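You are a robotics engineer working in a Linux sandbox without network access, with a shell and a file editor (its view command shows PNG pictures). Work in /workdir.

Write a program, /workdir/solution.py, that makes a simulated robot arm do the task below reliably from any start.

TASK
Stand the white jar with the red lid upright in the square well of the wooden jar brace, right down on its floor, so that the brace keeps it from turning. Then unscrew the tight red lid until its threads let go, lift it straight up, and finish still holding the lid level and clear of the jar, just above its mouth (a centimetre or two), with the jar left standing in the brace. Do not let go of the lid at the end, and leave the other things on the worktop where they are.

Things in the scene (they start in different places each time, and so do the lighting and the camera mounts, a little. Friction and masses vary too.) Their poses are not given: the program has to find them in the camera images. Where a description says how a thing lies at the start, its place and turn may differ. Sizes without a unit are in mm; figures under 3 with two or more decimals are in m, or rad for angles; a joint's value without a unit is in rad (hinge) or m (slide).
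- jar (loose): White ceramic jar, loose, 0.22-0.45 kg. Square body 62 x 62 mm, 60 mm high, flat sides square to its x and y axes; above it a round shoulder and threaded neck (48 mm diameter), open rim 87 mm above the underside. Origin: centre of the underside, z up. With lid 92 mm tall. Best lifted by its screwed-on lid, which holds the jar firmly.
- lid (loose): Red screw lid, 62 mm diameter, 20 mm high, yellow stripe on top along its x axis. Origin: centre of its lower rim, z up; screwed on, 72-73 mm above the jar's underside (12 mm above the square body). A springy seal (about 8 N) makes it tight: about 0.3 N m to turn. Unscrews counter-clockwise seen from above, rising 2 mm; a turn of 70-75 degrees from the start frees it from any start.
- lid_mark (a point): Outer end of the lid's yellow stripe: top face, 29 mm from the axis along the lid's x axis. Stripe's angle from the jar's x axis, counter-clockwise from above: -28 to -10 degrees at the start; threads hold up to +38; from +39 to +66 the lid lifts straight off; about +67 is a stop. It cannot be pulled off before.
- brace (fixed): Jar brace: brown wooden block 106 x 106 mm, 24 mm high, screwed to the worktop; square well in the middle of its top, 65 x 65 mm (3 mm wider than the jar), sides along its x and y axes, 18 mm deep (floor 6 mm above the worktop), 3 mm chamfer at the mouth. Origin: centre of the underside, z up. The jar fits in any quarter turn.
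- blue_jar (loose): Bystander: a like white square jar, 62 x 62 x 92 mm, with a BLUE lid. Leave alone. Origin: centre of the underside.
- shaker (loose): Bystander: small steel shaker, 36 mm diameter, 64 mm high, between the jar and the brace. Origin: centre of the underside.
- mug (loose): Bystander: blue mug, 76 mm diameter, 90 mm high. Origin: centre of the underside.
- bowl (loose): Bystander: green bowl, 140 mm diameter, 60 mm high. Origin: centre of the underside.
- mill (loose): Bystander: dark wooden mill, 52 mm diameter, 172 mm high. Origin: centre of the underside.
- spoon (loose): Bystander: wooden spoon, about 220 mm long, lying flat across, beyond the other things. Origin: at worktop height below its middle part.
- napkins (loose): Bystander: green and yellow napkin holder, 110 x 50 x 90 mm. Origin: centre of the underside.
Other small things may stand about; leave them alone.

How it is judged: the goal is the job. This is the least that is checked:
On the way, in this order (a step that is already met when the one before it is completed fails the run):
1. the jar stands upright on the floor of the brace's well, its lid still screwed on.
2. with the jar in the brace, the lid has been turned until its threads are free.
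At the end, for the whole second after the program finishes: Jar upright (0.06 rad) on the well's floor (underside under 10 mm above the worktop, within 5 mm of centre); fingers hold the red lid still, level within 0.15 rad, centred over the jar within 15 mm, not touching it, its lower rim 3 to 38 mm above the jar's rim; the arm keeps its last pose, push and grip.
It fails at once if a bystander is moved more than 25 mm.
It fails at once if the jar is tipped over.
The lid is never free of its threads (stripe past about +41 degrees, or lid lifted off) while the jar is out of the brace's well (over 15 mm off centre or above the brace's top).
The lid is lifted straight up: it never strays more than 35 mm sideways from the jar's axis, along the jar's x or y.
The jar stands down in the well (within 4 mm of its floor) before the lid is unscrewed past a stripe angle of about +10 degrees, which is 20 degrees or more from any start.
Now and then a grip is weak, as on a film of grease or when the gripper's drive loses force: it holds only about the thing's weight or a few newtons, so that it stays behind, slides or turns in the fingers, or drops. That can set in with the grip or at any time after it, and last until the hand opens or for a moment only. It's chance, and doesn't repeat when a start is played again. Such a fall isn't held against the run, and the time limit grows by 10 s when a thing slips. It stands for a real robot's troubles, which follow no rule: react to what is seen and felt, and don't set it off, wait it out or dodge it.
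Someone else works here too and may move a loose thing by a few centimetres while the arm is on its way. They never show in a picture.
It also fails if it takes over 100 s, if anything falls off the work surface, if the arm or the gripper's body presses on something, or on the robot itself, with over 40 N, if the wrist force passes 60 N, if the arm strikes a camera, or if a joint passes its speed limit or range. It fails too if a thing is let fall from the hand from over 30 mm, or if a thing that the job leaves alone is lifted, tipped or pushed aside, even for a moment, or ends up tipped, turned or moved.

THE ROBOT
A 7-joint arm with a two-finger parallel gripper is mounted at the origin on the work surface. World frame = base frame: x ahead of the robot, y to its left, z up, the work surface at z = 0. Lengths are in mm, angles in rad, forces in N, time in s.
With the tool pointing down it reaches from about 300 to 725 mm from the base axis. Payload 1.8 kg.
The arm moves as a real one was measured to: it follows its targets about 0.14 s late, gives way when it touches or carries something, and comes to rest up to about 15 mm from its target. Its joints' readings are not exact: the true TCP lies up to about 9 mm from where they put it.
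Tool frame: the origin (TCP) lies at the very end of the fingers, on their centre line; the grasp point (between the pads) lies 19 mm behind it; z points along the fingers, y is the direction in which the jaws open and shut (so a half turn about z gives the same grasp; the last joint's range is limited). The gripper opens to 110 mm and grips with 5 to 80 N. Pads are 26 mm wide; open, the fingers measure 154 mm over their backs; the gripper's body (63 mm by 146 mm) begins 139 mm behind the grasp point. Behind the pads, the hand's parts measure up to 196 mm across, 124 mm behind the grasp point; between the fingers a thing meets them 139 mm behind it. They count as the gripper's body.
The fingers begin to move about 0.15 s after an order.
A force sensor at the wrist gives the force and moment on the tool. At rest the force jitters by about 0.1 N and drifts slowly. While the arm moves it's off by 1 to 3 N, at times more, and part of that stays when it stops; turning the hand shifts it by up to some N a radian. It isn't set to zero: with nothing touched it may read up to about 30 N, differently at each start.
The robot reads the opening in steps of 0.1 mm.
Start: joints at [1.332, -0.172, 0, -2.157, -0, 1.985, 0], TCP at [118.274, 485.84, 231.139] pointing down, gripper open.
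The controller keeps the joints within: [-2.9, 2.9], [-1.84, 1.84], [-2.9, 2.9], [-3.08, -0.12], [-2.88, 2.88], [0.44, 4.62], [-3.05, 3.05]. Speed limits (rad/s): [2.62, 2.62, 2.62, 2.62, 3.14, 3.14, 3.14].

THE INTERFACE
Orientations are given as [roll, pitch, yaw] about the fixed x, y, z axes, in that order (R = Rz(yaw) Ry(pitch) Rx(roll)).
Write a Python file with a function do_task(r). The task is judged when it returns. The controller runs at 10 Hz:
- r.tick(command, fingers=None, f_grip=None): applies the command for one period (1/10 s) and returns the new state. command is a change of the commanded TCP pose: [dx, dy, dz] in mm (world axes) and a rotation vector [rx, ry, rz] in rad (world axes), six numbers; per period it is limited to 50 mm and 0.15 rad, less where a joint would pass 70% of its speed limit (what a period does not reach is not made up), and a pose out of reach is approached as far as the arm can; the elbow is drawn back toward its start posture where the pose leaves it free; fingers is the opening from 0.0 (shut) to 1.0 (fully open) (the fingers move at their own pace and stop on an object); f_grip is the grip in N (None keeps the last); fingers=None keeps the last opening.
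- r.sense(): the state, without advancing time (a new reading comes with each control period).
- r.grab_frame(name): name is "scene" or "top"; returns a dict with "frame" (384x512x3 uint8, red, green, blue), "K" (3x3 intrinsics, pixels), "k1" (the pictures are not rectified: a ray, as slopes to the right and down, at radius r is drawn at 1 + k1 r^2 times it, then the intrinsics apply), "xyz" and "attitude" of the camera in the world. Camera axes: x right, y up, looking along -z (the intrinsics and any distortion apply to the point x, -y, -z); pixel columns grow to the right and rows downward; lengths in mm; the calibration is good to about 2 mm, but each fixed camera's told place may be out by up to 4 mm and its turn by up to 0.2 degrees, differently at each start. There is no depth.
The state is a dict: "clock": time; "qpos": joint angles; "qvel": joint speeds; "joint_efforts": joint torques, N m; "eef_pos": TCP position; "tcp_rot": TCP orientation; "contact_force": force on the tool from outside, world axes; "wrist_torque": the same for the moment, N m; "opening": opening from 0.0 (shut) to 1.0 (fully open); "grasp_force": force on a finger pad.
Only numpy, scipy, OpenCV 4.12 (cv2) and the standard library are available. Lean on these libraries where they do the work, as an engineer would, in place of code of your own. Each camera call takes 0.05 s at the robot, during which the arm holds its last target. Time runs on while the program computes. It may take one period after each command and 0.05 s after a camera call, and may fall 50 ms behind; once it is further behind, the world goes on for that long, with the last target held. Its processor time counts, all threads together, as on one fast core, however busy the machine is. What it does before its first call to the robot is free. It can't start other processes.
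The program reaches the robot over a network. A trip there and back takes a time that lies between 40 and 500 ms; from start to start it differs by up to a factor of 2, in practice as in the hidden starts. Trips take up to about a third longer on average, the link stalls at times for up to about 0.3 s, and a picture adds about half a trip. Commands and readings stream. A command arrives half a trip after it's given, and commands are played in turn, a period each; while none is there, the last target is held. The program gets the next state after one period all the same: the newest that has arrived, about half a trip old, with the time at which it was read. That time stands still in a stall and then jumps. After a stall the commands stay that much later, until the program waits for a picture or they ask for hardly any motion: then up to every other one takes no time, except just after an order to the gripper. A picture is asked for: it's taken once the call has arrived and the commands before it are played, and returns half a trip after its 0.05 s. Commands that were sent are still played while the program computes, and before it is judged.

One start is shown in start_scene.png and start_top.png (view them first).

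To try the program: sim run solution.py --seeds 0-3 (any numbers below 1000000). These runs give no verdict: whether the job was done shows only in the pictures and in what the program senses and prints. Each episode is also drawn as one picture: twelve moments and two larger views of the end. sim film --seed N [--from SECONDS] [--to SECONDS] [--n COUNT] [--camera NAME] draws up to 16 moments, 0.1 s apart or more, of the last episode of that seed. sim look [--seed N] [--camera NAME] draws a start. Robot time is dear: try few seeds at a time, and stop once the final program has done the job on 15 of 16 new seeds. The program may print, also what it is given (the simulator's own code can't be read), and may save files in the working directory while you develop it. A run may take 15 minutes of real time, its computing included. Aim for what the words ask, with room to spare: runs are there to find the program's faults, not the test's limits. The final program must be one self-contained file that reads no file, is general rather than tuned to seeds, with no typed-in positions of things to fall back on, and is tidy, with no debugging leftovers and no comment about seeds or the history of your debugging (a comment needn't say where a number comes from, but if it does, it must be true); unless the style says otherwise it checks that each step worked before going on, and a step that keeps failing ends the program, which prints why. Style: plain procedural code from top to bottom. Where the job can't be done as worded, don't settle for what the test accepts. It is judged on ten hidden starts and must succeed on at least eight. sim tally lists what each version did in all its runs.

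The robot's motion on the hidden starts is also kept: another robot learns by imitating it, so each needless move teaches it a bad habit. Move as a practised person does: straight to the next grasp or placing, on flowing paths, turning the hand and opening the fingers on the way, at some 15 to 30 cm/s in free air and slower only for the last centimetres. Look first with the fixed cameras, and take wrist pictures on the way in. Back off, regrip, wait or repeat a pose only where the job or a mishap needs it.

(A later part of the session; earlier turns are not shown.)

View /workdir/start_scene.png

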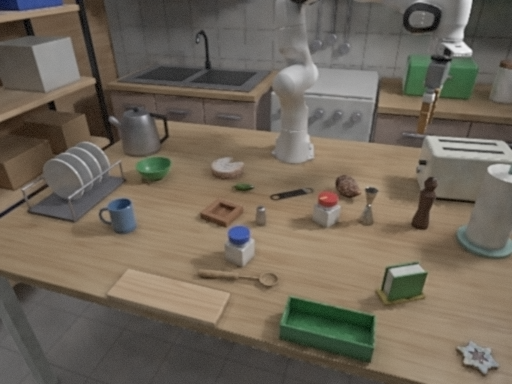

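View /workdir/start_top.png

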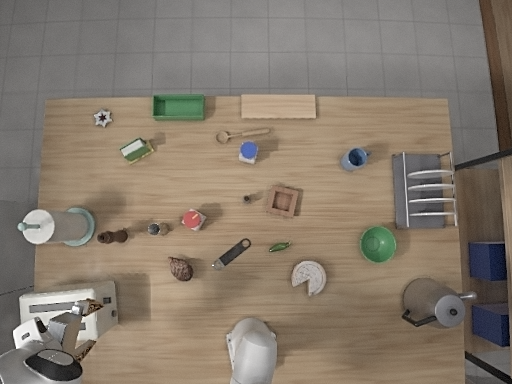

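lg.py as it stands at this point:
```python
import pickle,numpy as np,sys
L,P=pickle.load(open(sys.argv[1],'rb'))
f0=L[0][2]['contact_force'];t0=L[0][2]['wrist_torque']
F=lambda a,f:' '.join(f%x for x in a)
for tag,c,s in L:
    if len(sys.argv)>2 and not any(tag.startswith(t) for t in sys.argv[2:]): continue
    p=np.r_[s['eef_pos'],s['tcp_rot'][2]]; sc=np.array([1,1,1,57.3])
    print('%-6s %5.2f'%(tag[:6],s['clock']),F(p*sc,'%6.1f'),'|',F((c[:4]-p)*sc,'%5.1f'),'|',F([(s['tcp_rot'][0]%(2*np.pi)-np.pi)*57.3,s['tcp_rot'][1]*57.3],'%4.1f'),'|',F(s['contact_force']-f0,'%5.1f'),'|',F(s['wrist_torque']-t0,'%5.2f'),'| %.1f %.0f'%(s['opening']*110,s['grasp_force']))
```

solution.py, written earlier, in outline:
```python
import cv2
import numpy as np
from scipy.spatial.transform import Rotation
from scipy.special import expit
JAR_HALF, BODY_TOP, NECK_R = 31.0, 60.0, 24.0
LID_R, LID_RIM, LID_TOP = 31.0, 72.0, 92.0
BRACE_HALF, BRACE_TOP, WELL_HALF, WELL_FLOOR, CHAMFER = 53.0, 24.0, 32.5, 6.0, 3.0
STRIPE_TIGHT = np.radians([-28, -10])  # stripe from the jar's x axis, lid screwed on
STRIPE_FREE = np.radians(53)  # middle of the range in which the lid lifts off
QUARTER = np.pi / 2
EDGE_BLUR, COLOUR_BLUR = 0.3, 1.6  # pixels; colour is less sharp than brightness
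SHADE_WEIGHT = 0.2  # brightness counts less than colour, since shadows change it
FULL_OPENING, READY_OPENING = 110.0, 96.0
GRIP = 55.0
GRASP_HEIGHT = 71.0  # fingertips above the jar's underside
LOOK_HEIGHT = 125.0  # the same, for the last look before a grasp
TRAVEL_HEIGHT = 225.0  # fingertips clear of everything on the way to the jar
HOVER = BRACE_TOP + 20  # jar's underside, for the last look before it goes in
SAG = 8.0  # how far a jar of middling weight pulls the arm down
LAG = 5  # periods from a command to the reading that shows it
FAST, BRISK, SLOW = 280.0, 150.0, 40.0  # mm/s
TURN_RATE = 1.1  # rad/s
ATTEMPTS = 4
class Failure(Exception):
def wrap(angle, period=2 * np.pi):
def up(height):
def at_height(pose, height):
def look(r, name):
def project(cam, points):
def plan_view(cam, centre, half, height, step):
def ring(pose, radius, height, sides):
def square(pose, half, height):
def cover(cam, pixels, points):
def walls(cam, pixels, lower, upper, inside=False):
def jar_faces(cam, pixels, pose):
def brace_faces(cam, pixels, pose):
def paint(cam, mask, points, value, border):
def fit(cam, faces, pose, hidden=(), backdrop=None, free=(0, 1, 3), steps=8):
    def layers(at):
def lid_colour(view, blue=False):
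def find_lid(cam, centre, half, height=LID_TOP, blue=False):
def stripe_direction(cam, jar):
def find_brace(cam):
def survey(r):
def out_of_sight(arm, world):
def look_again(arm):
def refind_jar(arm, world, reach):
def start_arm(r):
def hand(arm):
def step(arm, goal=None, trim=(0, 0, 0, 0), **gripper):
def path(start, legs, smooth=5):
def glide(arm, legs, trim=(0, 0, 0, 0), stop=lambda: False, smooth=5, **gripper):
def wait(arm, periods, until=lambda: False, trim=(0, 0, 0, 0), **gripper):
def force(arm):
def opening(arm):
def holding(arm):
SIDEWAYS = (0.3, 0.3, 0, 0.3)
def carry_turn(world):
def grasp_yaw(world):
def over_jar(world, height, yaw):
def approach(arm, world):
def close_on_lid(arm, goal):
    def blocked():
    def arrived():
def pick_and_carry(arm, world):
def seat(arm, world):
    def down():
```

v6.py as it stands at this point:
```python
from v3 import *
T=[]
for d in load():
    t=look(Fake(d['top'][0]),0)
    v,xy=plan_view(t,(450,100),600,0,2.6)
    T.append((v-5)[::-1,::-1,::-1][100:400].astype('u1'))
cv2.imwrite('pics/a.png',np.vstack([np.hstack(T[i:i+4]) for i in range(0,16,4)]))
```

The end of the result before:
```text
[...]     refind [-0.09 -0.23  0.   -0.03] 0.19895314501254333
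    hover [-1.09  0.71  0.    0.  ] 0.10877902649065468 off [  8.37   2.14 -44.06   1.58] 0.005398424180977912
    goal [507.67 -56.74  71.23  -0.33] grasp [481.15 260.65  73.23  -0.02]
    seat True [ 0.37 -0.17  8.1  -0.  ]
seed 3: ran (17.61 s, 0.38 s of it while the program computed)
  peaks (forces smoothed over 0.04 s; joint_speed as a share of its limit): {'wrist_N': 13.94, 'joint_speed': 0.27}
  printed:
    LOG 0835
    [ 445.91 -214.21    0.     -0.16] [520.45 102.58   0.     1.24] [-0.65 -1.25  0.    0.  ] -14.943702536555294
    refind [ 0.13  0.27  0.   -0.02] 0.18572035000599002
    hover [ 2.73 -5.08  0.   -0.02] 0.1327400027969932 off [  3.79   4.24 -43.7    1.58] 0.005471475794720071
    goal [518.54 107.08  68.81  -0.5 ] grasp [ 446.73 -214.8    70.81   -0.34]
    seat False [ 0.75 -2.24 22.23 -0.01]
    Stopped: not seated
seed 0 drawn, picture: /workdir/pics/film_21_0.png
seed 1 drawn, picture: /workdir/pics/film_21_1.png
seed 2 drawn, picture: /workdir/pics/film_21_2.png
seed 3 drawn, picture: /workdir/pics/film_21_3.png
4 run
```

```bash
cd /workdir; python3 lg.py d/s0.pkl | tail -n +22; python3 lg.py d/s2.pkl seat uns lift PIC;  python3 lg.py d/s1.pkl seat | awk 'NR%2'; python3 lg.py d/s3.pkl seat| awk 'NR%2'
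```

```bash
cd /workdir; cat > pv.py <<'E'
import pickle,sys,numpy as np,cv2
from solution import *
class Fake:
    def __init__(s,c): s.c=c
    def grab_frame(s,n): return s.c
rows=[]
for sd in sys.argv[1:]:
    L,P=pickle.load(open('d/s%s.pkl'%sd,'rb'));row=[]
    for tag,n,f,st in P[2:][-8:]:
        c=look(Fake(f),0);p=st['eef_pos'];u,v=project(c,p)[0].astype(int)
        im=cv2.resize(c['frame'][v-35:v+45,u-28:u+28,::-1],None,fx=4,fy=4,interpolation=cv2.INTER_CUBIC)
        cv2.putText(im,'%s %s %.0f'%(sd,tag[:9],st['clock']),(3,14),0,.5,(255,255,255));row.append(im)
    rows.append(np.hstack(row))
W=max(r.shape[1] for r in rows)
cv2.imwrite('pics/a.png',np.vstack([np.pad(r,((0,0),(0,W-r.shape[1]),(0,0))) for r in rows]))
E
python3 pv.py 0 1 2 3
```

View /workdir/pics/a.png

```text
approa  3.17  320.6  330.7  223.4    0.9 |  79.3 -66.9 -26.9 -31.3 | -0.1  1.2 |   0.5  -1.3  -1.1 |  0.02 -0.05  0.02 | 96.0 0
approa  3.28  337.4  315.6  223.5   -5.9 |  76.2 -62.6 -43.2 -29.7 |  0.0  1.1 |   1.8  -1.8  -0.2 | -0.00 -0.05  0.02 | 96.0 0
approa  3.40  355.2  299.5  222.9  -13.2 |  68.6 -54.6 -59.5 -26.3 |  0.3  1.0 |  -0.1  -2.5   1.7 | -0.04 -0.01  0.02 | 96.0 0
approa  3.48  368.2  288.5  220.1  -18.4 |  61.8 -48.4 -71.5 -23.5 |  0.5  0.9 |   0.8  -0.1   0.4 | -0.05  0.00  0.03 | 96.0 0
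approa  3.58  384.2  275.6  212.1  -24.5 |  48.5 -37.8 -74.7 -18.4 |  0.7  0.7 |   0.7  -2.1   1.1 | -0.07 -0.01  0.03 | 96.0 0
approa  3.69  401.1  262.3  197.5  -30.5 |  32.3 -25.0 -67.4 -12.7 |  0.6  0.6 |   0.9  -3.3   1.4 | -0.08 -0.04  0.04 | 96.0 0
approa  3.76  410.3  254.8  186.2  -33.6 |  23.1 -17.5 -59.7  -9.5 |  0.5  0.5 |   2.0  -2.6   1.7 | -0.09 -0.05  0.04 | 96.0 0
approa  3.90  425.1  242.2  160.6  -38.6 |   8.3  -4.9 -35.4  -4.6 |  0.1  0.1 |   1.7  -3.2  -1.7 | -0.08 -0.09  0.04 | 96.0 0
approa  4.00  430.8  237.0  144.7  -40.5 |   2.7   0.3 -19.7  -2.7 | -0.3 -0.1 |   0.1  -1.6  -0.8 | -0.04 -0.07  0.05 | 96.0 0
approa  4.10  433.3  234.5  133.0  -41.4 |   0.1   2.8  -8.0  -1.8 | -0.6 -0.3 |   1.3  -2.7  -0.7 |  0.00 -0.04  0.05 | 96.0 0
PIC     4.61  434.2  234.6  124.0  -41.9 |  -0.8   2.7   1.0  -1.3 | -0.7 -0.5 |   0.6  -1.9   0.2 |  0.04  0.01  0.06 | 96.0 0
close_  4.72  434.3  234.4  124.0  -41.9 |  -0.9   3.1  -0.3  -1.3 | -0.7 -0.5 |   0.6  -1.9   0.1 |  0.03  0.00  0.06 | 96.0 0
close_  4.78  434.3  234.4  124.0  -41.9 |  -1.2   3.8  -5.3  -1.6 | -0.7 -0.5 |   0.5  -2.0  -0.0 |  0.04  0.00  0.06 | 96.0 0
close_  4.91  434.3  234.4  124.0  -41.9 |  -1.5   4.8 -13.5  -2.1 | -0.7 -0.5 |   0.8  -2.0  -0.0 |  0.04  0.00  0.05 | 96.0 0
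close_  5.02  434.4  234.5  124.0  -41.9 |  -1.7   5.4 -22.1  -2.4 | -0.7 -0.5 |   0.6  -2.1   0.1 |  0.03  0.01  0.05 | 96.0 0
close_  5.11  434.5  234.9  123.8  -42.0 |  -1.9   5.2 -29.5  -2.4 | -0.6 -0.5 |   0.3  -2.1   0.3 |  0.03  0.00  0.06 | 96.0 0
close_  5.20  434.5  235.6  122.3  -42.2 |  -2.0   4.4 -35.0  -2.2 | -0.5 -0.5 |   0.6  -2.7   0.4 |  0.03  0.00  0.05 | 96.0 0
close_  5.28  434.2  236.3  119.1  -42.4 |  -1.8   3.7 -38.4  -2.0 | -0.3 -0.5 |   0.7  -2.7   0.6 |  0.03  0.01  0.05 | 96.0 0
close_  5.42  433.2  237.4  108.7  -42.8 |  -0.9   2.7 -33.3  -1.7 | -0.3 -0.5 |   0.3  -1.3  -0.6 |  0.03  0.03  0.05 | 96.0 0
close_  5.51  432.7  237.7  100.6  -43.0 |  -0.2   2.3 -27.9  -1.5 | -0.3 -0.5 |   0.1  -2.7   0.7 |  0.03  0.02  0.05 | 96.0 0
close_  5.61  432.4  237.6   92.2  -43.0 |   0.3   2.2 -20.2  -1.5 | -0.4 -0.5 |   0.7  -1.4   0.3 |  0.04  0.03  0.06 | 96.0 0
close_  5.71  432.5  237.5   85.2  -43.1 |   0.5   2.3 -13.1  -1.4 | -0.5 -0.5 |   1.1  -2.9   0.7 |  0.03  0.01  0.05 | 96.0 0
close_  5.82  432.6  237.4   78.9  -43.2 |   0.4   2.5  -6.9  -1.3 | -0.5 -0.5 |   0.8  -2.3   0.2 |  0.04  0.01  0.05 | 96.0 0
close_  5.92  432.7  237.2   74.8  -43.3 |   0.4   2.7  -2.8  -1.2 | -0.6 -0.5 |   1.0  -2.2   0.3 |  0.03  0.01  0.05 | 96.0 0
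close_  6.00  432.8  237.1   73.0  -43.3 |   0.3   2.8  -1.0  -1.2 | -0.6 -0.5 |   1.2  -1.6   0.3 |  0.04 -0.01  0.06 | 96.0 0
close_  6.11  433.0  237.0   72.4  -43.3 |   0.1   2.9  -0.4  -1.1 | -0.6 -0.5 |   0.6  -1.9   0.2 |  0.04  0.01  0.05 | 96.0 0
close_  6.20  433.1  236.9   72.4  -43.3 |  -0.0   3.0  -0.4  -1.1 | -0.6 -0.5 |   0.7  -1.8   0.3 |  0.04  0.01  0.05 | 96.0 0
close_  6.28  433.2  236.9   72.5  -43.3 |  -0.1   3.0  -0.4  -1.1 | -0.6 -0.5 |   0.4  -1.8  -0.0 |  0.03  0.01  0.05 | 96.0 0
close_  6.41  433.2  237.0   72.5  -43.3 |  -0.1   2.9  -0.4  -1.1 | -0.6 -0.5 |   0.7  -1.8   0.1 |  0.05  0.01  0.05 | 96.0 0
close_  6.50  433.2  237.0   72.4  -43.3 |  -0.1   2.9  -0.4  -1.1 | -0.6 -0.5 |   0.7  -1.7   0.2 |  0.04  0.01  0.05 | 95.5 0
close_  6.61  434.6  238.1   72.9  -43.3 |  -1.5   1.8  -0.8  -1.1 | -0.3 -0.6 |   2.4  -0.4   2.5 |  0.68 -0.83  0.06 | 63.9 2
close_  6.72  435.8  239.0   73.2  -43.3 |  -2.7   0.9  -1.2  -1.1 | -0.1 -0.6 |   1.5  -1.4   0.3 |  0.20 -0.32  0.07 | 57.9 55
pick_a  6.81  435.9  238.9   73.2  -43.3 |  -2.7   1.0   0.3  -1.1 | -0.1 -0.6 |   1.8  -1.4   0.1 |  0.24 -0.33  0.06 | 57.9 55
pick_a  6.91  435.9  238.9   73.2  -43.3 |  -2.8   1.0   6.3  -1.1 | -0.1 -0.6 |   1.5  -1.0   0.1 |  0.27 -0.32  0.07 | 57.9 55
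pick_a  7.01  435.9  238.9   73.2  -43.3 |  -2.7   1.0  18.3  -1.1 | -0.1 -0.6 |   1.7  -1.3   0.4 |  0.24 -0.33  0.06 | 57.9 55
pick_a  7.11  435.8  238.9   73.2  -43.3 |  -2.7   1.0  34.9  -1.1 | -0.1 -0.6 |   1.5  -1.0   0.2 |  0.24 -0.34  0.06 | 57.9 55
pick_a  7.22  435.9  238.9   73.2  -43.3 |  -2.7   1.0  52.8  -1.1 | -0.1 -0.6 |   1.6  -1.1   0.3 |  0.24 -0.34  0.06 | 57.9 55
pick_a  7.30  436.0  239.0   73.3  -43.3 |  -2.8   0.5  70.4  -1.1 | -0.1 -0.6 |   1.1  -1.5  -1.0 |  0.10 -0.13  0.06 | 57.9 55
pick_a  7.42  434.8  238.3   74.3  -43.4 |  -0.9  -2.1  85.0  -0.8 | -0.4 -0.5 |  -0.0  -1.7  -4.2 |  0.05  0.00  0.05 | 57.9 55
pick_a  7.51  432.9  237.3   79.2  -43.4 |   3.1 -11.0  90.8   0.0 | -1.0 -0.3 |   0.0  -1.7  -5.4 |  0.04  0.04  0.05 | 57.9 55
pick_a  7.57  432.4  237.2   85.7  -43.4 |   7.3 -28.6  89.3   1.5 | -1.2 -0.2 |   0.8  -1.6  -5.8 |  0.04  0.01  0.05 | 57.9 55
pick_a  7.67  433.1  238.0  103.8  -43.4 |  11.5 -52.2  72.4   3.4 | -1.3 -0.1 |  -0.6  -1.8  -4.4 |  0.08 -0.04  0.06 | 57.9 55
pick_a  7.80  434.5  238.4  129.0  -43.5 |  15.3 -77.0  47.2   5.5 | -1.0  0.0 |   1.0  -0.1  -2.6 |  0.20 -0.00  0.05 | 56.2 55
pick_a  7.90  435.4  235.5  146.8  -43.7 |  19.5 -98.6  29.4   7.7 | -0.7  0.0 |   0.4   0.6  -1.1 |  0.24  0.00  0.04 | 56.2 55
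pick_a  8.00  437.2  227.1  159.1  -43.0 |  22.9 -114.7  17.1   9.0 | -0.5  0.1 |  -1.4  -0.7  -2.5 |  0.30  0.12  0.04 | 56.2 55
pick_a  8.12  442.7  208.1  166.5  -41.4 |  22.7 -120.1   9.7   9.4 | -0.4  0.4 |  -0.8   0.1  -1.6 |  0.23  0.07  0.04 | 56.2 55
pick_a  8.22  450.3  185.0  168.1  -39.7 |  20.1 -121.5   8.1   9.8 | -0.3  0.6 |  -0.4  -0.1  -2.1 |  0.15 -0.04  0.05 | 56.2 55
pick_a  8.32  457.6  157.9  166.9  -37.9 |  18.0 -118.9   9.3  10.0 | -0.4  0.7 |   0.6  -2.6  -3.0 |  0.01 -0.12  0.05 | 56.2 55
pick_a  8.42  463.3  130.4  165.1  -36.1 |  17.6 -115.9  11.1  10.1 | -0.6  0.8 |   0.3  -2.3  -2.6 | -0.05 -0.10  0.05 | 56.2 55
pick_a  8.50  467.3  108.7  164.2  -34.4 |  18.7 -118.6  12.0  10.5 | -0.6  0.9 |   0.6  -1.8  -3.4 | -0.05 -0.09  0.04 | 56.2 55
pick_a  8.61  472.2   81.9  163.9  -32.3 |  18.6 -114.4  11.4  10.2 | -0.6  0.9 |   1.1  -3.3  -4.8 | -0.01 -0.15  0.05 | 56.2 55
pick_a  8.70  475.5   59.7  163.7  -30.4 |  19.0 -109.4   8.0   9.8 | -0.5  1.0 |   0.8  -3.1  -2.6 | -0.01 -0.12  0.04 | 56.2 55
pick_a  8.81  477.9   33.7  163.2  -28.2 |  18.5 -92.5   1.0   8.3 | -0.4  1.1 |   1.7  -1.3  -4.4 | -0.03 -0.12  0.04 | 56.2 55
pick_a  8.90  479.2   11.9  163.1  -26.3 |  17.8 -73.5  -9.1   6.7 | -0.2  1.2 |   1.0  -2.8  -3.9 | -0.07 -0.08  0.04 | 56.2 55
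pick_a  9.00  480.8  -11.1  164.2  -24.4 |  16.2 -50.8 -20.3   4.8 |  0.1  1.1 |   0.7  -3.3  -2.1 | -0.13 -0.08  0.05 | 56.2 55
pick_a  9.10  482.6  -32.0  165.5  -22.7 |  14.4 -29.9 -29.6   3.1 |  0.4  0.9 |  -0.2  -3.1  -2.6 | -0.25 -0.03  0.04 | 56.2 55
pick_a  9.21  485.0  -49.5  163.8  -21.5 |  12.1 -12.4 -33.5   1.9 |  0.5  0.6 |  -0.2  -4.5  -3.4 | -0.34 -0.04  0.04 | 56.2 55
pick_a  9.29  486.7  -57.7  159.3  -20.9 |  10.3  -4.2 -32.4   1.3 |  0.3  0.5 |   1.0  -3.0  -3.2 | -0.27  0.00  0.04 | 56.2 55
pick_a  9.42  489.9  -63.0  148.8  -20.4 |   7.2   1.2 -23.3   0.8 | -0.2  0.4 |   1.0  -2.4  -2.0 | -0.15 -0.06  0.04 | 56.2 55
pick_a  9.45  490.6  -63.5  145.5  -20.4 |   6.4   1.6 -20.3   0.7 | -0.3  0.4 |   1.2  -1.9  -2.1 | -0.11 -0.08  0.04 | 56.2 55
pick_a  9.61  492.4  -62.9  130.0  -20.0 |   4.7   1.0  -4.8   0.4 | -1.0  0.5 |   2.5  -1.9  -2.3 |  0.03 -0.09  0.03 | 56.2 55
pick_a  9.71  492.3  -62.3  123.1  -19.9 |   4.7   0.4   2.1   0.3 | -1.2  0.7 |   0.7  -1.4  -4.4 |  0.06 -0.09  0.04 | 56.2 55
pick_a  9.80  492.2  -62.2  119.6  -19.9 |   4.9   0.3   5.6   0.3 | -1.3  0.8 |   0.9  -1.2  -3.7 |  0.06 -0.10  0.04 | 56.2 55
PIC    10.36  492.5  -63.4  118.9  -19.9 |   4.5   1.6   6.3   0.3 | -1.3  0.7 |   0.9  -1.7  -3.0 |  0.04 -0.08  0.03 | 56.2 55
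seat   10.44  492.5  -63.4  118.9  -19.9 |   4.8   1.6   5.6   0.4 | -1.3  0.7 |   0.8  -1.3  -3.0 |  0.04 -0.09  0.03 | 56.2 55
seat   10.56  492.5  -63.3  118.9  -19.9 |   5.4   1.9   3.5   0.7 | -1.3  0.7 |   0.7  -1.4  -3.0 |  0.05 -0.08  0.03 | 56.2 55
seat   10.61  492.5  -63.3  118.9  -19.9 |   6.3   2.4   0.6   1.1 | -1.3  0.7 |   0.8  -1.6  -3.2 |  0.04 -0.09  0.04 | 56.2 55
seat   10.74  492.5  -63.3  118.9  -19.9 |   7.1   2.8  -2.2   1.5 | -1.3  0.7 |   0.9  -1.7  -3.0 |  0.02 -0.08  0.04 | 56.2 55
seat   10.85  492.8  -63.0  119.0  -19.8 |   7.6   2.9  -4.8   1.7 | -1.2  0.7 |   0.6  -1.7  -3.3 |  0.03 -0.07  0.03 | 56.2 55
seat   10.96  493.3  -62.5  118.6  -19.5 |   7.3   2.5  -6.4   1.5 | -1.2  0.6 |   1.2  -1.5  -3.2 |  0.03 -0.07  0.04 | 56.2 55
seat   11.05  493.9  -62.0  117.3  -19.2 |   6.7   1.9  -6.5   1.2 | -1.1  0.6 |   1.5  -1.4  -2.9 |  0.03 -0.06  0.04 | 56.2 55
seat   11.12  494.4  -61.6  115.4  -18.9 |   6.3   1.4  -6.2   1.0 | -1.1  0.6 |   0.4  -1.9  -3.0 |  0.03 -0.07  0.04 | 56.2 55
seat   11.26  495.2  -61.0  111.5  -18.5 |   5.6   0.8  -3.8   0.7 | -1.1  0.6 |   0.5  -2.0  -3.0 |  0.04 -0.07  0.03 | 56.2 55
seat   11.33  495.5  -60.8  109.4  -18.4 |   5.4   0.5  -3.2   0.5 | -1.1  0.6 |   0.4  -1.6  -3.5 |  0.04 -0.08  0.03 | 56.2 55
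seat   11.45  495.9  -60.9  107.0  -18.3 |   5.1   0.4  -2.2   0.4 | -1.2  0.7 |   0.8  -1.7  -3.9 |  0.04 -0.08  0.03 | 56.2 55
seat   11.56  496.1  -61.0  105.4  -18.2 |   4.8   0.5  -1.6   0.4 | -1.2  0.7 |   0.6  -1.6  -2.9 |  0.03 -0.08  0.04 | 56.2 55
seat   11.66  496.2  -61.2  104.2  -18.2 |   4.6   0.7  -0.7   0.3 | -1.2  0.7 |   0.9  -1.8  -2.6 |  0.03 -0.08  0.03 | 56.2 55
seat   11.72  496.3  -61.3  103.5  -18.2 |   4.6   0.8  -2.0   0.3 | -1.2  0.7 |   0.8  -1.8  -3.0 |  0.03 -0.08  0.03 | 56.2 55
seat   11.86  496.4  -61.4  101.7  -18.2 |   4.5   0.9  -4.2   0.2 | -1.1  0.7 |   0.6  -1.6  -2.9 |  0.02 -0.08  0.04 | 56.2 55
seat   11.93  496.4  -61.5  100.7  -18.2 |   4.5   1.0  -7.2   0.2 | -1.2  0.7 |   1.5  -1.8  -3.2 |  0.03 -0.09  0.04 | 56.2 55
seat   12.05  496.7  -61.5  100.0  -18.2 |   4.1   1.0 -10.5   0.2 | -1.1  0.6 |   0.7  -1.6  -2.3 | -0.09  0.02  0.03 | 56.2 55
seat   12.14  496.8  -61.6   99.9  -18.2 |   4.1   1.0 -14.4   0.3 | -1.1  0.6 |   0.8  -1.5  -1.7 | -0.01  0.06  0.02 | 56.2 55
seat   12.26  497.6  -61.6   99.4  -18.2 |   3.3   1.0 -17.9   0.3 | -1.1  0.5 |   0.5  -0.8   1.3 | -0.05  0.22  0.01 | 56.2 56
seat   12.34  498.3  -61.4   98.9  -18.2 |   2.6   0.9 -20.5   0.3 | -1.0  0.3 |   0.4  -0.8   2.8 |  0.00  0.32  0.00 | 56.2 57
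seat   12.46  499.4  -60.6   97.9  -18.2 |   1.4   0.1 -20.4   0.3 | -0.9  0.1 |  -0.0  -0.2   4.5 |  0.16  0.34 -0.01 | 56.2 57
seat   12.55  500.6  -59.6   96.8  -18.2 |   0.2  -0.9 -19.3   0.2 | -0.8 -0.0 |   0.5   0.3   6.0 |  0.27  0.32 -0.01 | 56.2 57
seat   12.63  502.0  -58.8   95.6  -18.1 |  -1.2  -1.8 -18.2   0.2 | -0.7 -0.2 |   0.2   0.3   8.4 |  0.18  0.45 -0.02 | 56.2 57
seat   12.76  503.3  -58.6   95.0  -18.1 |  -2.4  -1.9 -17.6   0.2 | -0.7 -0.4 |   0.1  -0.3   9.9 |  0.03  0.68 -0.02 | 56.2 57
seat   12.86  503.5  -58.9   95.1  -18.1 |  -2.7  -1.6 -17.6   0.2 | -0.7 -0.4 |   0.1  -0.1   9.5 |  0.12  0.69 -0.03 | 56.2 57
seat   12.95  503.6  -59.0   95.1  -18.1 |  -2.7  -1.5 -17.6   0.2 | -0.7 -0.5 |   0.1  -0.1   9.6 |  0.14  0.69 -0.04 | 56.2 57
seat   13.05  503.5  -58.9   95.0  -18.1 |  -2.7  -1.6 -17.6   0.2 | -0.7 -0.5 |   0.2  -0.2   9.7 |  0.13  0.70 -0.04 | 56.2 57
seat   13.15  503.5  -58.9   95.0  -18.1 |  -2.7  -1.7 -17.6   0.2 | -0.7 -0.5 |   0.4  -0.2   9.7 |  0.12  0.70 -0.03 | 56.2 57
seat   13.26  503.5  -58.9   95.0  -18.1 |  -2.7  -1.6 -17.6   0.2 | -0.7 -0.5 |   0.4  -0.2   9.8 |  0.11  0.69 -0.02 | 56.2 57
seat   13.35  503.5  -58.9   95.0  -18.1 |  -2.7  -1.6 -17.6   0.2 | -0.7 -0.5 |   0.2  -0.1   9.9 |  0.12  0.70 -0.03 | 56.2 57
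seat   13.46  503.5  -58.9   95.0  -18.1 |  -2.7  -1.6 -17.5   0.2 | -0.7 -0.5 |   0.2  -0.1   9.7 |  0.12  0.70 -0.03 | 56.2 57
seat   13.56  503.5  -58.9   95.0  -18.1 |  -2.7  -1.6 -17.6   0.2 | -0.7 -0.5 |   0.1  -0.3   9.9 |  0.11  0.70 -0.03 | 56.2 57
seat   13.64  503.5  -58.9   95.0  -18.1 |  -2.7  -1.6 -17.6   0.2 | -0.7 -0.5 |   0.3  -0.3   9.6 |  0.12  0.71 -0.02 | 56.2 57
seat   13.76  503.5  -58.9   95.0  -18.1 |  -2.7  -1.6 -17.6   0.2 | -0.7 -0.5 |   0.1  -0.1   9.7 |  0.11  0.71 -0.04 | 56.2 57
seat   13.82  503.5  -58.9   95.0  -18.1 |  -2.7  -1.6 -17.6   0.2 | -0.7 -0.5 |   0.4  -0.2   9.8 |  0.12  0.70 -0.03 | 56.2 57
seat   13.96  503.5  -58.9   95.0  -18.1 |  -2.7  -1.6 -17.6   0.2 | -0.7 -0.5 |  -0.0  -0.1  10.1 |  0.12  0.70 -0.03 | 56.2 57
seat   14.05  503.6  -58.9   95.0  -18.1 |  -2.7  -1.6 -17.6   0.2 | -0.7 -0.5 |  -0.0  -0.0   9.8 |  0.11  0.70 -0.03 | 56.2 57
seat   14.13  503.5  -58.9   95.0  -18.1 |  -2.7  -1.6 -17.6   0.2 | -0.7 -0.5 |   0.3  -0.1   9.8 |  0.11  0.70 -0.03 | 56.2 57
seat   14.26  503.6  -58.9   95.0  -18.1 |  -2.7  -1.6 -17.6   0.2 | -0.7 -0.5 |   0.1  -0.2   9.7 |  0.12  0.70 -0.03 | 56.2 57
seat   14.35  503.5  -58.9   95.0  -18.1 |  -2.7  -1.6 -17.6   0.2 | -0.7 -0.5 |   0.2  -0.2   9.9 |  0.11  0.71 -0.04 | 56.2 57
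PIC    14.87  503.6  -58.9   95.0  -18.1 |  -2.7  -1.6 -17.6   0.2 | -0.7 -0.5 |   0.1   0.0   9.7 |  0.12  0.70 -0.03 | 56.2 57
PIC     0.30  119.0  485.9  231.1   76.2 |   0.0   0.0  -0.0   0.0 |  0.0 -0.0 |   0.0   0.0   0.0 |  0.00  0.00  0.00 | 110.0 0
PIC     0.72  119.0  485.9  231.1   76.2 |  -0.0   0.0   0.0   0.0 |  0.0 -0.0 |  -0.2   0.0  -0.1 |  0.00  0.00 -0.00 | 110.0 0
PIC     4.22  478.1  253.8  122.0    0.5 |   2.0   4.5   3.0  -1.2 | -0.9  0.1 |  -0.1  -0.0   0.1 |  0.16 -0.16  0.02 | 96.0 0
PIC     9.85  500.4  -58.7  117.3  -19.1 |   5.1   0.3   7.9   0.3 | -1.1  0.9 |  -0.6  -0.2  -3.8 |  0.15 -0.30  0.02 | 58.2 55
seat   10.01  500.4  -58.7  117.3  -19.1 |   5.6   0.4   7.4   0.3 | -1.1  0.9 |  -0.6  -0.0  -3.8 |  0.15 -0.30  0.02 | 58.2 55
seat   10.07  500.4  -58.7  117.3  -19.1 |   7.0   0.8   5.7   0.4 | -1.1  0.9 |  -0.6  -0.2  -4.0 |  0.14 -0.30  0.02 | 58.2 55
seat   10.22  500.4  -58.7  117.3  -19.1 |   8.9   1.2   3.4   0.4 | -1.1  0.9 |  -0.6  -0.0  -3.8 |  0.15 -0.31  0.02 | 58.2 55
seat   10.27  500.4  -58.6  117.3  -19.1 |  10.8   1.7   1.1   0.5 | -1.1  0.9 |  -0.5  -0.2  -3.9 |  0.15 -0.29  0.03 | 58.2 55
seat   10.41  500.7  -58.5  117.4  -19.1 |  12.1   1.9  -1.1   0.5 | -1.1  0.8 |  -0.7  -0.1  -3.7 |  0.14 -0.28  0.03 | 58.2 55
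seat   10.48  501.2  -58.3  117.3  -19.0 |  12.4   2.0  -2.9   0.5 | -1.0  0.8 |  -0.9  -0.2  -3.9 |  0.15 -0.27  0.02 | 58.2 55
seat   10.61  502.5  -58.0  115.8  -18.9 |  11.7   1.7  -3.0   0.5 | -1.1  0.7 |  -0.3  -0.4  -4.0 |  0.15 -0.28  0.02 | 58.2 55
seat   10.70  503.4  -57.5  113.7  -18.9 |  11.1   1.4  -2.4   0.4 | -1.1  0.6 |   0.0   0.9  -3.9 |  0.16 -0.28  0.03 | 58.2 55
seat   10.80  504.3  -57.0  110.9  -18.8 |  10.7   1.0  -1.1   0.3 | -1.1  0.6 |  -0.7  -0.2  -3.6 |  0.16 -0.29  0.03 | 58.2 55
seat   10.91  504.9  -56.7  107.9  -18.8 |  10.7   0.6   0.4   0.3 | -1.1  0.7 |  -0.4  -0.4  -3.8 |  0.17 -0.29  0.03 | 58.2 55
seat   11.02  505.3  -56.6  105.5  -18.8 |  10.7   0.5   1.3   0.3 | -1.2  0.7 |  -0.7  -0.1  -3.9 |  0.17 -0.29  0.03 | 58.2 55
seat   11.09  505.6  -56.5  104.3  -18.8 |  10.8   0.5   1.4   0.3 | -1.2  0.7 |  -0.8   0.0  -3.8 |  0.16 -0.29  0.03 | 58.2 55
seat   11.21  506.1  -56.5  102.8  -18.8 |  10.6   0.5   2.5   0.3 | -1.2  0.7 |  -0.3  -0.3  -3.5 |  0.16 -0.29  0.02 | 58.2 55
seat   11.29  506.5  -56.5  101.7  -18.8 |  10.4   0.5   3.4   0.3 | -1.1  0.7 |  -0.7   0.2  -3.6 |  0.15 -0.28  0.02 | 58.2 55
seat   11.42  507.1  -56.5  100.1  -18.8 |   9.8   0.5   3.0   0.3 | -1.1  0.7 |  -0.1   0.1  -3.7 |  0.16 -0.29  0.03 | 58.2 55
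seat   11.52  507.4  -56.5   98.9  -18.8 |   9.5   0.5   0.3   0.3 | -1.1  0.7 |  -0.3  -0.2  -4.2 |  0.16 -0.30  0.03 | 58.2 55
seat   11.62  507.5  -56.5   98.0  -18.8 |   9.4   0.5  -2.8   0.3 | -1.2  0.7 |  -0.3   0.1  -4.4 |  0.16 -0.30  0.01 | 58.2 55
seat   11.71  507.6  -56.5   97.4  -18.8 |   9.3   0.5  -6.3   0.3 | -1.2  0.7 |  -0.5   0.0  -3.8 |  0.17 -0.27  0.03 | 58.2 55
seat   11.80  508.0  -56.5   96.6  -18.8 |   8.9   0.5  -9.5   0.3 | -1.1  0.7 |  -0.9   0.1  -3.3 |  0.17 -0.26  0.02 | 58.2 55
seat   11.90  508.8  -56.5   94.7  -18.8 |   8.1   0.5 -11.6   0.3 | -1.1  0.6 |  -1.0  -0.2  -2.7 |  0.16 -0.15  0.01 | 58.2 55
seat   11.98  509.0  -56.5   92.2  -18.8 |   7.9   0.5 -12.0   0.3 | -1.1  0.7 |  -1.2   0.3  -2.7 |  0.19 -0.07 -0.00 | 58.2 55
seat   12.10  509.3  -56.5   87.8  -18.8 |   7.6   0.5  -8.6   0.3 | -1.2  0.8 |  -1.2   0.4  -3.5 |  0.21  0.01 -0.01 | 58.2 55
seat   12.21  509.4  -56.5   83.2  -18.8 |   7.5   0.5  -4.1   0.3 | -1.2  0.9 |  -0.6  -0.4  -3.0 |  0.20  0.06 -0.02 | 58.2 55
seat   12.30  509.4  -56.5   79.5  -18.8 |   7.5   0.5  -0.3   0.3 | -1.2  1.0 |  -4.8  -0.4   5.9 |  0.01  1.36 -0.00 | 58.2 55
seat   12.41  509.3  -56.7   79.4  -18.8 |   7.6   0.7  -0.2   0.3 | -1.2  1.0 |  -3.6   0.4   4.8 |  0.27  0.84 -0.01 | 58.2 55
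seat   12.50  509.3  -56.6   79.4  -18.8 |   7.6   0.7  -0.2   0.3 | -1.2  1.0 |  -4.1  -0.1   4.7 |  0.29  1.03 -0.01 | 58.2 55
seat   12.57  509.3  -56.6   79.4  -18.8 |   7.6   0.7  -0.2   0.3 | -1.2  1.0 |  -4.0   0.1   4.7 |  0.25  1.05 -0.01 | 58.2 55
seat   12.68  509.3  -56.6   79.3  -18.8 |   7.6   0.7  -0.2   0.3 | -1.2  1.0 |  -4.2   0.2   5.2 |  0.24  1.05 -0.01 | 58.2 55
PIC    13.18  509.3  -56.7   79.3  -18.8 |   7.6   0.7  -0.1   0.3 | -1.1  1.0 |  -4.5   0.1   5.6 |  0.18  1.13 -0.01 | 58.2 55
unscre 13.29  509.3  -56.7   79.3  -18.8 |   7.6   0.7  -0.1   0.6 | -1.1  1.0 |  -4.4   0.2   5.9 |  0.19  1.13  0.00 | 58.2 55
unscre 13.37  509.3  -56.6   79.3  -18.8 |   7.6   0.7  -0.0   1.6 | -1.1  1.0 |  -4.6   0.1   5.8 |  0.19  1.13 -0.00 | 58.2 55
unscre 13.45  509.3  -56.6   79.3  -18.8 |   7.6   0.7   0.1   3.9 | -1.1  1.0 |  -4.6  -0.0   5.8 |  0.19  1.12 -0.00 | 58.2 55
unscre 13.57  509.3  -56.7   79.3  -18.8 |   7.6   0.7   0.3   7.8 | -1.1  1.0 |  -4.8   0.2   5.8 |  0.16  1.15 -0.02 | 58.2 55
unscre 13.69  509.2  -56.7   79.3  -18.4 |   7.7   0.7   0.7  12.8 | -1.1  1.0 |  -4.1  -0.0   5.6 |  0.17  1.07 -0.08 | 58.2 55
unscre 13.79  509.2  -56.7   79.3  -17.2 |   7.7   0.7   1.0  17.7 | -1.1  1.1 |  -3.6  -0.6   4.3 |  0.09  0.81 -0.12 | 58.2 55
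unscre 13.89  509.5  -56.9   79.3  -14.9 |   7.4   0.9   1.3  21.6 | -1.0  1.1 |  -3.5   0.1   3.7 | -0.00  0.65 -0.16 | 58.2 55
unscre 13.97  509.7  -56.9   79.3  -11.8 |   7.3   0.9   1.7  24.9 | -0.9  1.1 |  -4.3   0.8   6.7 |  0.25  1.10 -0.21 | 58.2 55
unscre 14.08  509.8  -56.7   79.6   -6.6 |   7.1   0.7   1.8  25.9 | -0.8  1.2 |  -4.8   0.0   6.8 |  0.11  1.56 -0.18 | 58.2 55
unscre 14.18  509.9  -57.0   79.8   -1.9 |   7.0   1.0   2.0  27.6 | -0.7  1.2 |  -5.0   0.1   7.1 |  0.07  1.53 -0.15 | 58.2 55
unscre 14.29  509.9  -57.4   80.0    4.8 |   7.0   1.4   2.2  27.1 | -0.5  1.2 |  -3.5   0.3   5.0 | -0.10  1.07 -0.10 | 58.2 55
unscre 14.39  510.1  -57.8   80.1   10.9 |   6.8   1.8   2.4  26.7 | -0.4  1.2 |  -3.0  -1.2   4.7 | -0.08  0.82 -0.11 | 58.2 55
unscre 14.48  510.2  -58.0   80.3   16.7 |   6.7   2.0   2.5  25.9 | -0.3  1.3 |  -4.1  -1.4   5.8 | -0.30  0.81 -0.09 | 58.2 55
unscre 14.58  510.3  -58.5   80.5   22.9 |   6.6   2.5   2.6  23.1 | -0.1  1.2 |  -4.4  -0.1   5.3 | -0.39  0.94 -0.09 | 58.2 55
unscre 14.69  510.4  -59.2   80.7   29.5 |   6.5   3.2   2.4  18.3 |  0.0  1.2 |  -2.5  -1.2   5.6 | -0.41  0.73 -0.08 | 58.2 55
unscre 14.78  510.8  -59.5   80.9   34.2 |   6.1   3.5   2.3  14.5 |  0.1  1.1 |  -3.2  -0.9   4.9 | -0.45  0.63 -0.07 | 58.2 55
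unscre 14.88  511.4  -59.6   81.0   39.4 |   5.5   3.6   2.2   9.4 |  0.1  1.1 |  -2.9  -0.9   4.0 | -0.36  0.69 -0.11 | 58.2 55
unscre 15.00  511.4  -59.4   81.0   43.7 |   5.5   3.4   2.1   5.1 |  0.2  1.0 |  -3.8  -1.5   5.1 | -0.46  0.88 -0.08 | 58.2 55
unscre 15.07  511.5  -59.4   81.1   45.5 |   5.5   3.5   2.0   3.3 |  0.2  1.0 |  -3.1  -1.4   5.0 | -0.44  0.85 -0.07 | 58.2 55
unscre 15.17  511.5  -59.4   81.2   46.9 |   5.4   3.4   2.0   1.9 |  0.2  1.0 |  -3.5  -1.1   4.7 | -0.49  0.86 -0.08 | 58.2 55
unscre 15.28  511.5  -59.4   81.2   47.7 |   5.4   3.4   2.0   1.1 |  0.3  1.0 |  -3.5  -1.4   5.2 | -0.52  0.88 -0.08 | 58.2 55
unscre 15.38  511.5  -59.4   81.2   47.9 |   5.4   3.4   2.0   0.9 |  0.3  1.0 |  -3.3  -1.3   4.9 | -0.53  0.87 -0.08 | 58.2 55
unscre 15.49  511.5  -59.4   81.2   48.0 |   5.4   3.4   2.0   0.8 |  0.3  1.0 |  -3.2  -1.6   5.2 | -0.54  0.87 -0.08 | 58.2 55
unscre 15.60  511.5  -59.4   81.2   48.0 |   5.4   3.4   2.0   0.8 |  0.3  1.0 |  -3.4  -1.6   4.9 | -0.55  0.87 -0.08 | 58.2 55
PIC    16.07  511.5  -59.4   81.2   48.0 |   5.4   3.4   2.0   0.8 |  0.3  1.0 |  -3.2  -1.5   5.1 | -0.55  0.87 -0.08 | 58.2 55
lift_l 16.15  511.5  -59.4   81.2   48.0 |   5.4   3.4   2.3   0.8 |  0.3  1.0 |  -3.1  -1.5   5.0 | -0.54  0.88 -0.08 | 58.2 55
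lift_l 16.27  511.5  -59.4   81.2   48.0 |   5.4   3.4   3.6   0.8 |  0.3  1.0 |  -3.3  -1.8   5.0 | -0.55  0.87 -0.08 | 58.2 55
lift_l 16.38  511.5  -59.4   81.2   48.0 |   5.4   3.4   6.3   0.8 |  0.3  1.0 |  -3.3  -1.4   5.1 | -0.55  0.87 -0.08 | 58.2 55
lift_l 16.48  511.5  -59.4   81.2   48.0 |   5.4   3.4  10.0   0.8 |  0.3  1.0 |  -3.0  -1.6   4.6 | -0.55  0.85 -0.08 | 58.2 55
lift_l 16.57  511.5  -59.4   81.3   48.0 |   5.4   3.4  13.9   0.8 |  0.3  1.0 |  -2.7  -1.7   4.3 | -0.54  0.76 -0.06 | 58.2 55
lift_l 16.67  511.7  -59.4   81.5   48.1 |   5.2   3.4  17.7   0.7 |  0.2  1.0 |  -2.7  -1.5   2.9 | -0.56  0.68 -0.06 | 58.2 55
lift_l 16.77  512.2  -59.4   82.1   48.1 |   4.7   3.4  21.1   0.7 |  0.2  0.9 |  -2.8  -1.9   2.2 | -0.57  0.66 -0.03 | 58.2 55
lift_l 16.79  512.4  -59.4   82.3   48.1 |   4.5   3.4  24.8   0.7 |  0.2  0.9 |  -2.2  -1.5   0.4 | -0.30  0.58 -0.02 | 58.2 55
lift_l 16.97  512.5  -58.6   83.1   48.2 |   4.4   2.6  27.4   0.6 |  0.2  0.9 |  -1.3  -1.1  -1.7 | -0.17  0.36 -0.00 | 58.2 55
lift_l 17.07  512.9  -57.9   84.4   48.3 |   4.0   1.9  28.5   0.5 |  0.2  0.9 |  -1.3  -0.0  -1.7 | -0.14  0.36  0.00 | 58.2 55
lift_l 17.18  513.3  -57.3   86.0   48.4 |   3.6   1.3  27.9   0.4 |  0.2  0.9 |  -2.1  -1.1  -1.7 | -0.14  0.35 -0.01 | 58.2 55
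lift_l 17.27  513.4  -57.2   88.4   48.4 |   3.5   1.2  25.8   0.4 |  0.2  0.9 |  -1.2  -0.5  -1.6 | -0.13  0.30  0.00 | 58.2 55
lift_l 17.38  513.9  -57.1   91.9   48.4 |   3.0   1.2  22.3   0.4 |  0.2  0.9 |  -1.2   0.6  -1.6 | -0.07  0.21 -0.00 | 58.2 55
lift_l 17.48  514.9  -57.0   96.2   48.4 |   2.0   1.0  18.0   0.4 |  0.1  0.8 |  -0.2  -0.2  -1.4 |  0.09 -0.03 -0.00 | 58.2 55
lift_l 17.58  517.4  -56.7  100.7   48.4 |  -0.5   0.7  13.5   0.4 | -0.2  0.6 |   0.6  -0.1   0.1 |  0.06 -0.09 -0.01 | 58.2 55
lift_l 17.67  518.5  -56.5  103.6   48.5 |  -1.6   0.5  10.6   0.3 | -0.3  0.5 |  -0.5  -0.1  -0.4 |  0.07 -0.08 -0.00 | 58.2 55
lift_l 17.78  519.0  -56.3  105.3   48.5 |  -2.1   0.3   8.9   0.3 | -0.4  0.5 |  -0.5  -0.0  -0.4 |  0.06 -0.05  0.00 | 58.2 55
lift_l 17.85  518.9  -56.3  105.4   48.5 |  -2.0   0.3   8.8   0.3 | -0.4  0.5 |  -0.2  -0.0  -0.5 |  0.06 -0.07 -0.01 | 58.2 55
lift_l 17.97  518.8  -56.3  105.3   48.5 |  -1.9   0.3   8.9   0.3 | -0.4  0.5 |  -0.1  -0.1  -0.7 |  0.06 -0.05 -0.00 | 58.2 55
lift_l 18.07  518.7  -56.2  105.3   48.5 |  -1.8   0.3   8.9   0.3 | -0.4  0.5 |  -0.1   0.0  -0.6 |  0.07 -0.05  0.00 | 58.2 55
lift_l 18.15  518.7  -56.2  105.3   48.5 |  -1.8   0.3   8.9   0.3 | -0.4  0.5 |  -0.3  -0.0  -0.7 |  0.07 -0.06  0.01 | 58.2 55
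lift_l 18.27  518.7  -56.2  105.3   48.5 |  -1.8   0.2   8.9   0.3 | -0.4  0.5 |  -0.5   0.1  -0.5 |  0.06 -0.05 -0.00 | 58.2 55
PIC    18.73  518.7  -56.1  105.3   48.5 |  -1.8   0.1   8.9   0.3 | -0.4  0.5 |  -0.2   0.1  -0.6 |  0.07 -0.06  0.00 | 58.2 55
seat   11.93  587.0  182.2  113.9  -38.9 |   6.0  -0.3  10.4   0.7 | -0.6  1.1 |  -1.2   0.3  -4.4 |  0.11 -0.18  0.01 | 58.5 55
seat   12.13  587.1  182.1  113.9  -38.9 |   9.6  -0.1   6.6  -0.0 | -0.6  1.1 |  -1.5   0.3  -4.5 |  0.10 -0.17  0.01 | 58.5 55
seat   12.35  587.1  182.0  113.8  -38.9 |  12.0   0.2   2.8  -0.6 | -0.6  1.1 |  -1.1   0.3  -4.4 |  0.12 -0.17  0.00 | 58.5 55
seat   12.55  588.0  181.0  113.5  -39.0 |  11.7   1.5   0.1  -0.7 | -0.6  0.9 |  -1.2   0.6  -3.6 |  0.12 -0.16  0.00 | 58.5 55
seat   12.76  589.9  179.4  109.9  -39.1 |  11.2   4.1   0.7  -0.9 | -0.7  0.8 |  -1.8   0.4  -3.6 |  0.11 -0.16  0.00 | 58.5 55
seat   12.92  590.8  178.7  106.0  -39.2 |  11.0   6.0   2.1  -1.2 | -0.7  0.7 |  -0.9   0.6  -3.9 |  0.12 -0.17  0.01 | 58.5 55
seat   13.10  591.5  178.6  102.6  -39.2 |  10.5   6.7   3.1  -1.3 | -0.8  0.7 |  -1.4   0.8  -4.3 |  0.14 -0.17  0.00 | 58.5 55
seat   13.35  592.3  179.0   99.2  -39.2 |   9.7   6.3  -1.4  -1.3 | -0.8  0.5 |  -0.9   0.5  -4.5 |  0.14 -0.17  0.01 | 58.5 55
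seat   13.57  592.3  179.8   98.5  -39.4 |   9.7   5.5  -8.7  -1.1 | -0.9  0.5 |  -1.8   0.5  -2.2 |  0.09  0.06 -0.01 | 58.5 55
seat   13.76  592.3  180.3   98.0  -39.5 |   9.7   5.0 -15.2  -1.0 | -0.9  0.4 |  -3.0   0.8   1.4 |  0.06  0.55 -0.05 | 58.5 55
seat   13.93  592.3  181.0   97.3  -39.5 |   9.7   4.3 -15.6  -1.0 | -1.0  0.3 |  -4.0   1.2   4.0 |  0.03  0.89 -0.07 | 58.5 55
seat   14.12  592.9  182.7   96.0  -39.5 |   9.1   2.6 -14.2  -1.1 | -0.9  0.3 |  -4.4   1.5   6.6 |  0.25  1.15 -0.10 | 58.5 55
seat   14.35  592.9  183.9   95.3  -39.5 |   9.1   1.4 -13.5  -1.0 | -0.9  0.2 |  -5.2   1.5   9.5 |  0.09  1.45 -0.12 | 58.5 55
seat   14.57  592.8  184.0   95.2  -39.5 |   9.2   1.3 -13.5  -1.0 | -0.9  0.2 |  -5.6   1.5   9.6 |  0.08  1.45 -0.11 | 58.5 55
seat   14.73  592.8  184.0   95.2  -39.5 |   9.2   1.3 -13.4  -1.0 | -0.9  0.2 |  -5.5   1.8   9.7 |  0.08  1.45 -0.10 | 58.5 55
seat   14.93  592.8  184.1   95.2  -39.5 |   9.2   1.2 -13.4  -1.0 | -0.9  0.2 |  -5.4   1.5  10.0 |  0.07  1.47 -0.10 | 58.5 55
seat   15.17  592.8  184.1   95.1  -39.6 |   9.2   1.2 -13.4  -0.9 | -0.9  0.2 |  -5.5   1.6  10.0 |  0.07  1.48 -0.10 | 58.5 55
seat   15.37  592.8  184.1   95.1  -39.6 |   9.2   1.2 -13.4  -0.9 | -0.9  0.2 |  -5.4   1.4  10.3 |  0.05  1.49 -0.09 | 58.5 55
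seat   15.50  592.8  184.2   95.1  -39.6 |   9.2   1.2 -13.4  -0.9 | -0.9  0.2 |  -5.3   1.5  10.1 |  0.05  1.49 -0.09 | 58.5 55
seat   15.77  592.8  184.2   95.1  -39.7 |   9.2   1.1 -13.3  -0.8 | -0.9  0.2 |  -5.3   1.7  10.3 |  0.06  1.50 -0.08 | 58.5 55
seat   11.78  515.3  101.8  114.5  -28.9 |   4.8  -0.2   7.7  -0.7 | -0.2  1.3 |  -0.0  -0.2  -4.2 |  0.02 -0.17  0.02 | 58.3 55
seat   11.97  515.3  101.8  114.5  -28.9 |   6.5   1.9   3.1  -0.7 | -0.2  1.3 |  -0.1  -0.2  -4.3 |  0.02 -0.17  0.03 | 58.3 55
seat   12.18  515.5  102.0  114.5  -28.9 |   7.8   3.5  -1.6  -0.7 | -0.2  1.3 |  -0.4  -0.5  -4.0 | -0.00 -0.15  0.02 | 58.3 55
seat   12.38  516.6  103.6  113.0  -28.9 |   7.0   2.2  -3.3  -0.8 | -0.1  1.2 |  -0.5  -0.0  -3.8 | -0.00 -0.15  0.03 | 58.3 55
seat   12.57  517.6  105.9  108.1  -28.9 |   6.4   0.1  -1.4  -0.7 | -0.0  1.2 |   0.1  -0.0  -4.2 |  0.03 -0.16  0.02 | 58.3 55
seat   12.77  518.1  106.7  103.8  -28.9 |   6.2  -1.1   0.1  -0.7 | -0.0  1.3 |  -0.0  -0.3  -4.1 |  0.02 -0.16  0.02 | 58.3 55
seat   12.98  518.8  106.7  101.0  -28.9 |   5.4  -1.3   2.1  -0.7 | -0.0  1.3 |   0.3  -0.1  -4.0 |  0.02 -0.16  0.02 | 58.3 55
seat   13.18  519.3  106.5   98.6  -29.0 |   5.0  -1.1  -1.5  -0.7 | -0.0  1.3 |   0.2  -0.1  -4.2 |  0.02 -0.16  0.02 | 58.3 55
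seat   13.36  519.4  106.2   96.9  -29.0 |   4.9  -0.8  -7.8  -0.6 | -0.1  1.3 |  -0.1  -0.2  -3.7 |  0.01 -0.15  0.02 | 58.3 55
seat   13.56  519.5  106.4   95.0  -29.0 |   4.8  -1.1 -13.9  -0.7 | -0.0  1.3 |  -1.7   0.1  -0.7 |  0.03  0.35 -0.01 | 58.3 55
seat   13.78  519.3  107.1   93.3  -29.0 |   5.0  -1.7 -16.2  -0.6 |  0.0  1.1 |  -3.4  -2.0   6.6 | -0.43  0.95  0.07 | 58.3 55
seat   13.97  519.4  105.1   92.1  -29.2 |   4.9   0.2 -15.0  -0.4 |  0.0  1.1 |  -4.3  -1.6   8.0 | -0.27  1.24  0.11 | 58.3 55
seat   14.17  519.2  104.3   91.1  -29.3 |   5.1   1.1 -14.0  -0.4 |  0.0  1.0 |  -5.0  -1.8  11.0 | -0.29  1.47  0.13 | 58.3 55
seat   14.36  519.2  104.3   91.1  -29.3 |   5.1   1.1 -14.0  -0.4 |  0.0  1.0 |  -5.1  -1.8  11.3 | -0.29  1.50  0.13 | 58.3 55
seat   14.58  519.3  104.3   91.1  -29.3 |   5.0   1.1 -14.0  -0.4 | -0.0  1.0 |  -5.1  -1.9  11.6 | -0.30  1.54  0.14 | 58.3 55
seat   14.74  519.3  104.2   91.1  -29.3 |   5.0   1.2 -14.0  -0.4 | -0.0  1.0 |  -5.4  -1.7  11.7 | -0.29  1.56  0.14 | 58.3 55
seat   14.98  519.3  104.1   91.1  -29.3 |   5.0   1.2 -14.0  -0.4 | -0.0  1.0 |  -5.3  -1.9  12.0 | -0.27  1.58  0.14 | 58.3 55
seat   15.18  519.3  104.1   91.1  -29.3 |   5.0   1.3 -13.9  -0.4 | -0.0  0.9 |  -5.4  -1.8  12.1 | -0.27  1.60  0.14 | 58.3 55
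seat   15.38  519.3  104.1   91.0  -29.3 |   5.0   1.3 -13.9  -0.4 | -0.1  0.9 |  -5.4  -1.8  12.3 | -0.27  1.61  0.13 | 58.3 55
seat   15.57  519.3  104.0   91.0  -29.2 |   5.0   1.3 -13.9  -0.4 | -0.1  0.9 |  -5.4  -2.0  12.2 | -0.27  1.63  0.14 | 58.3 55
```

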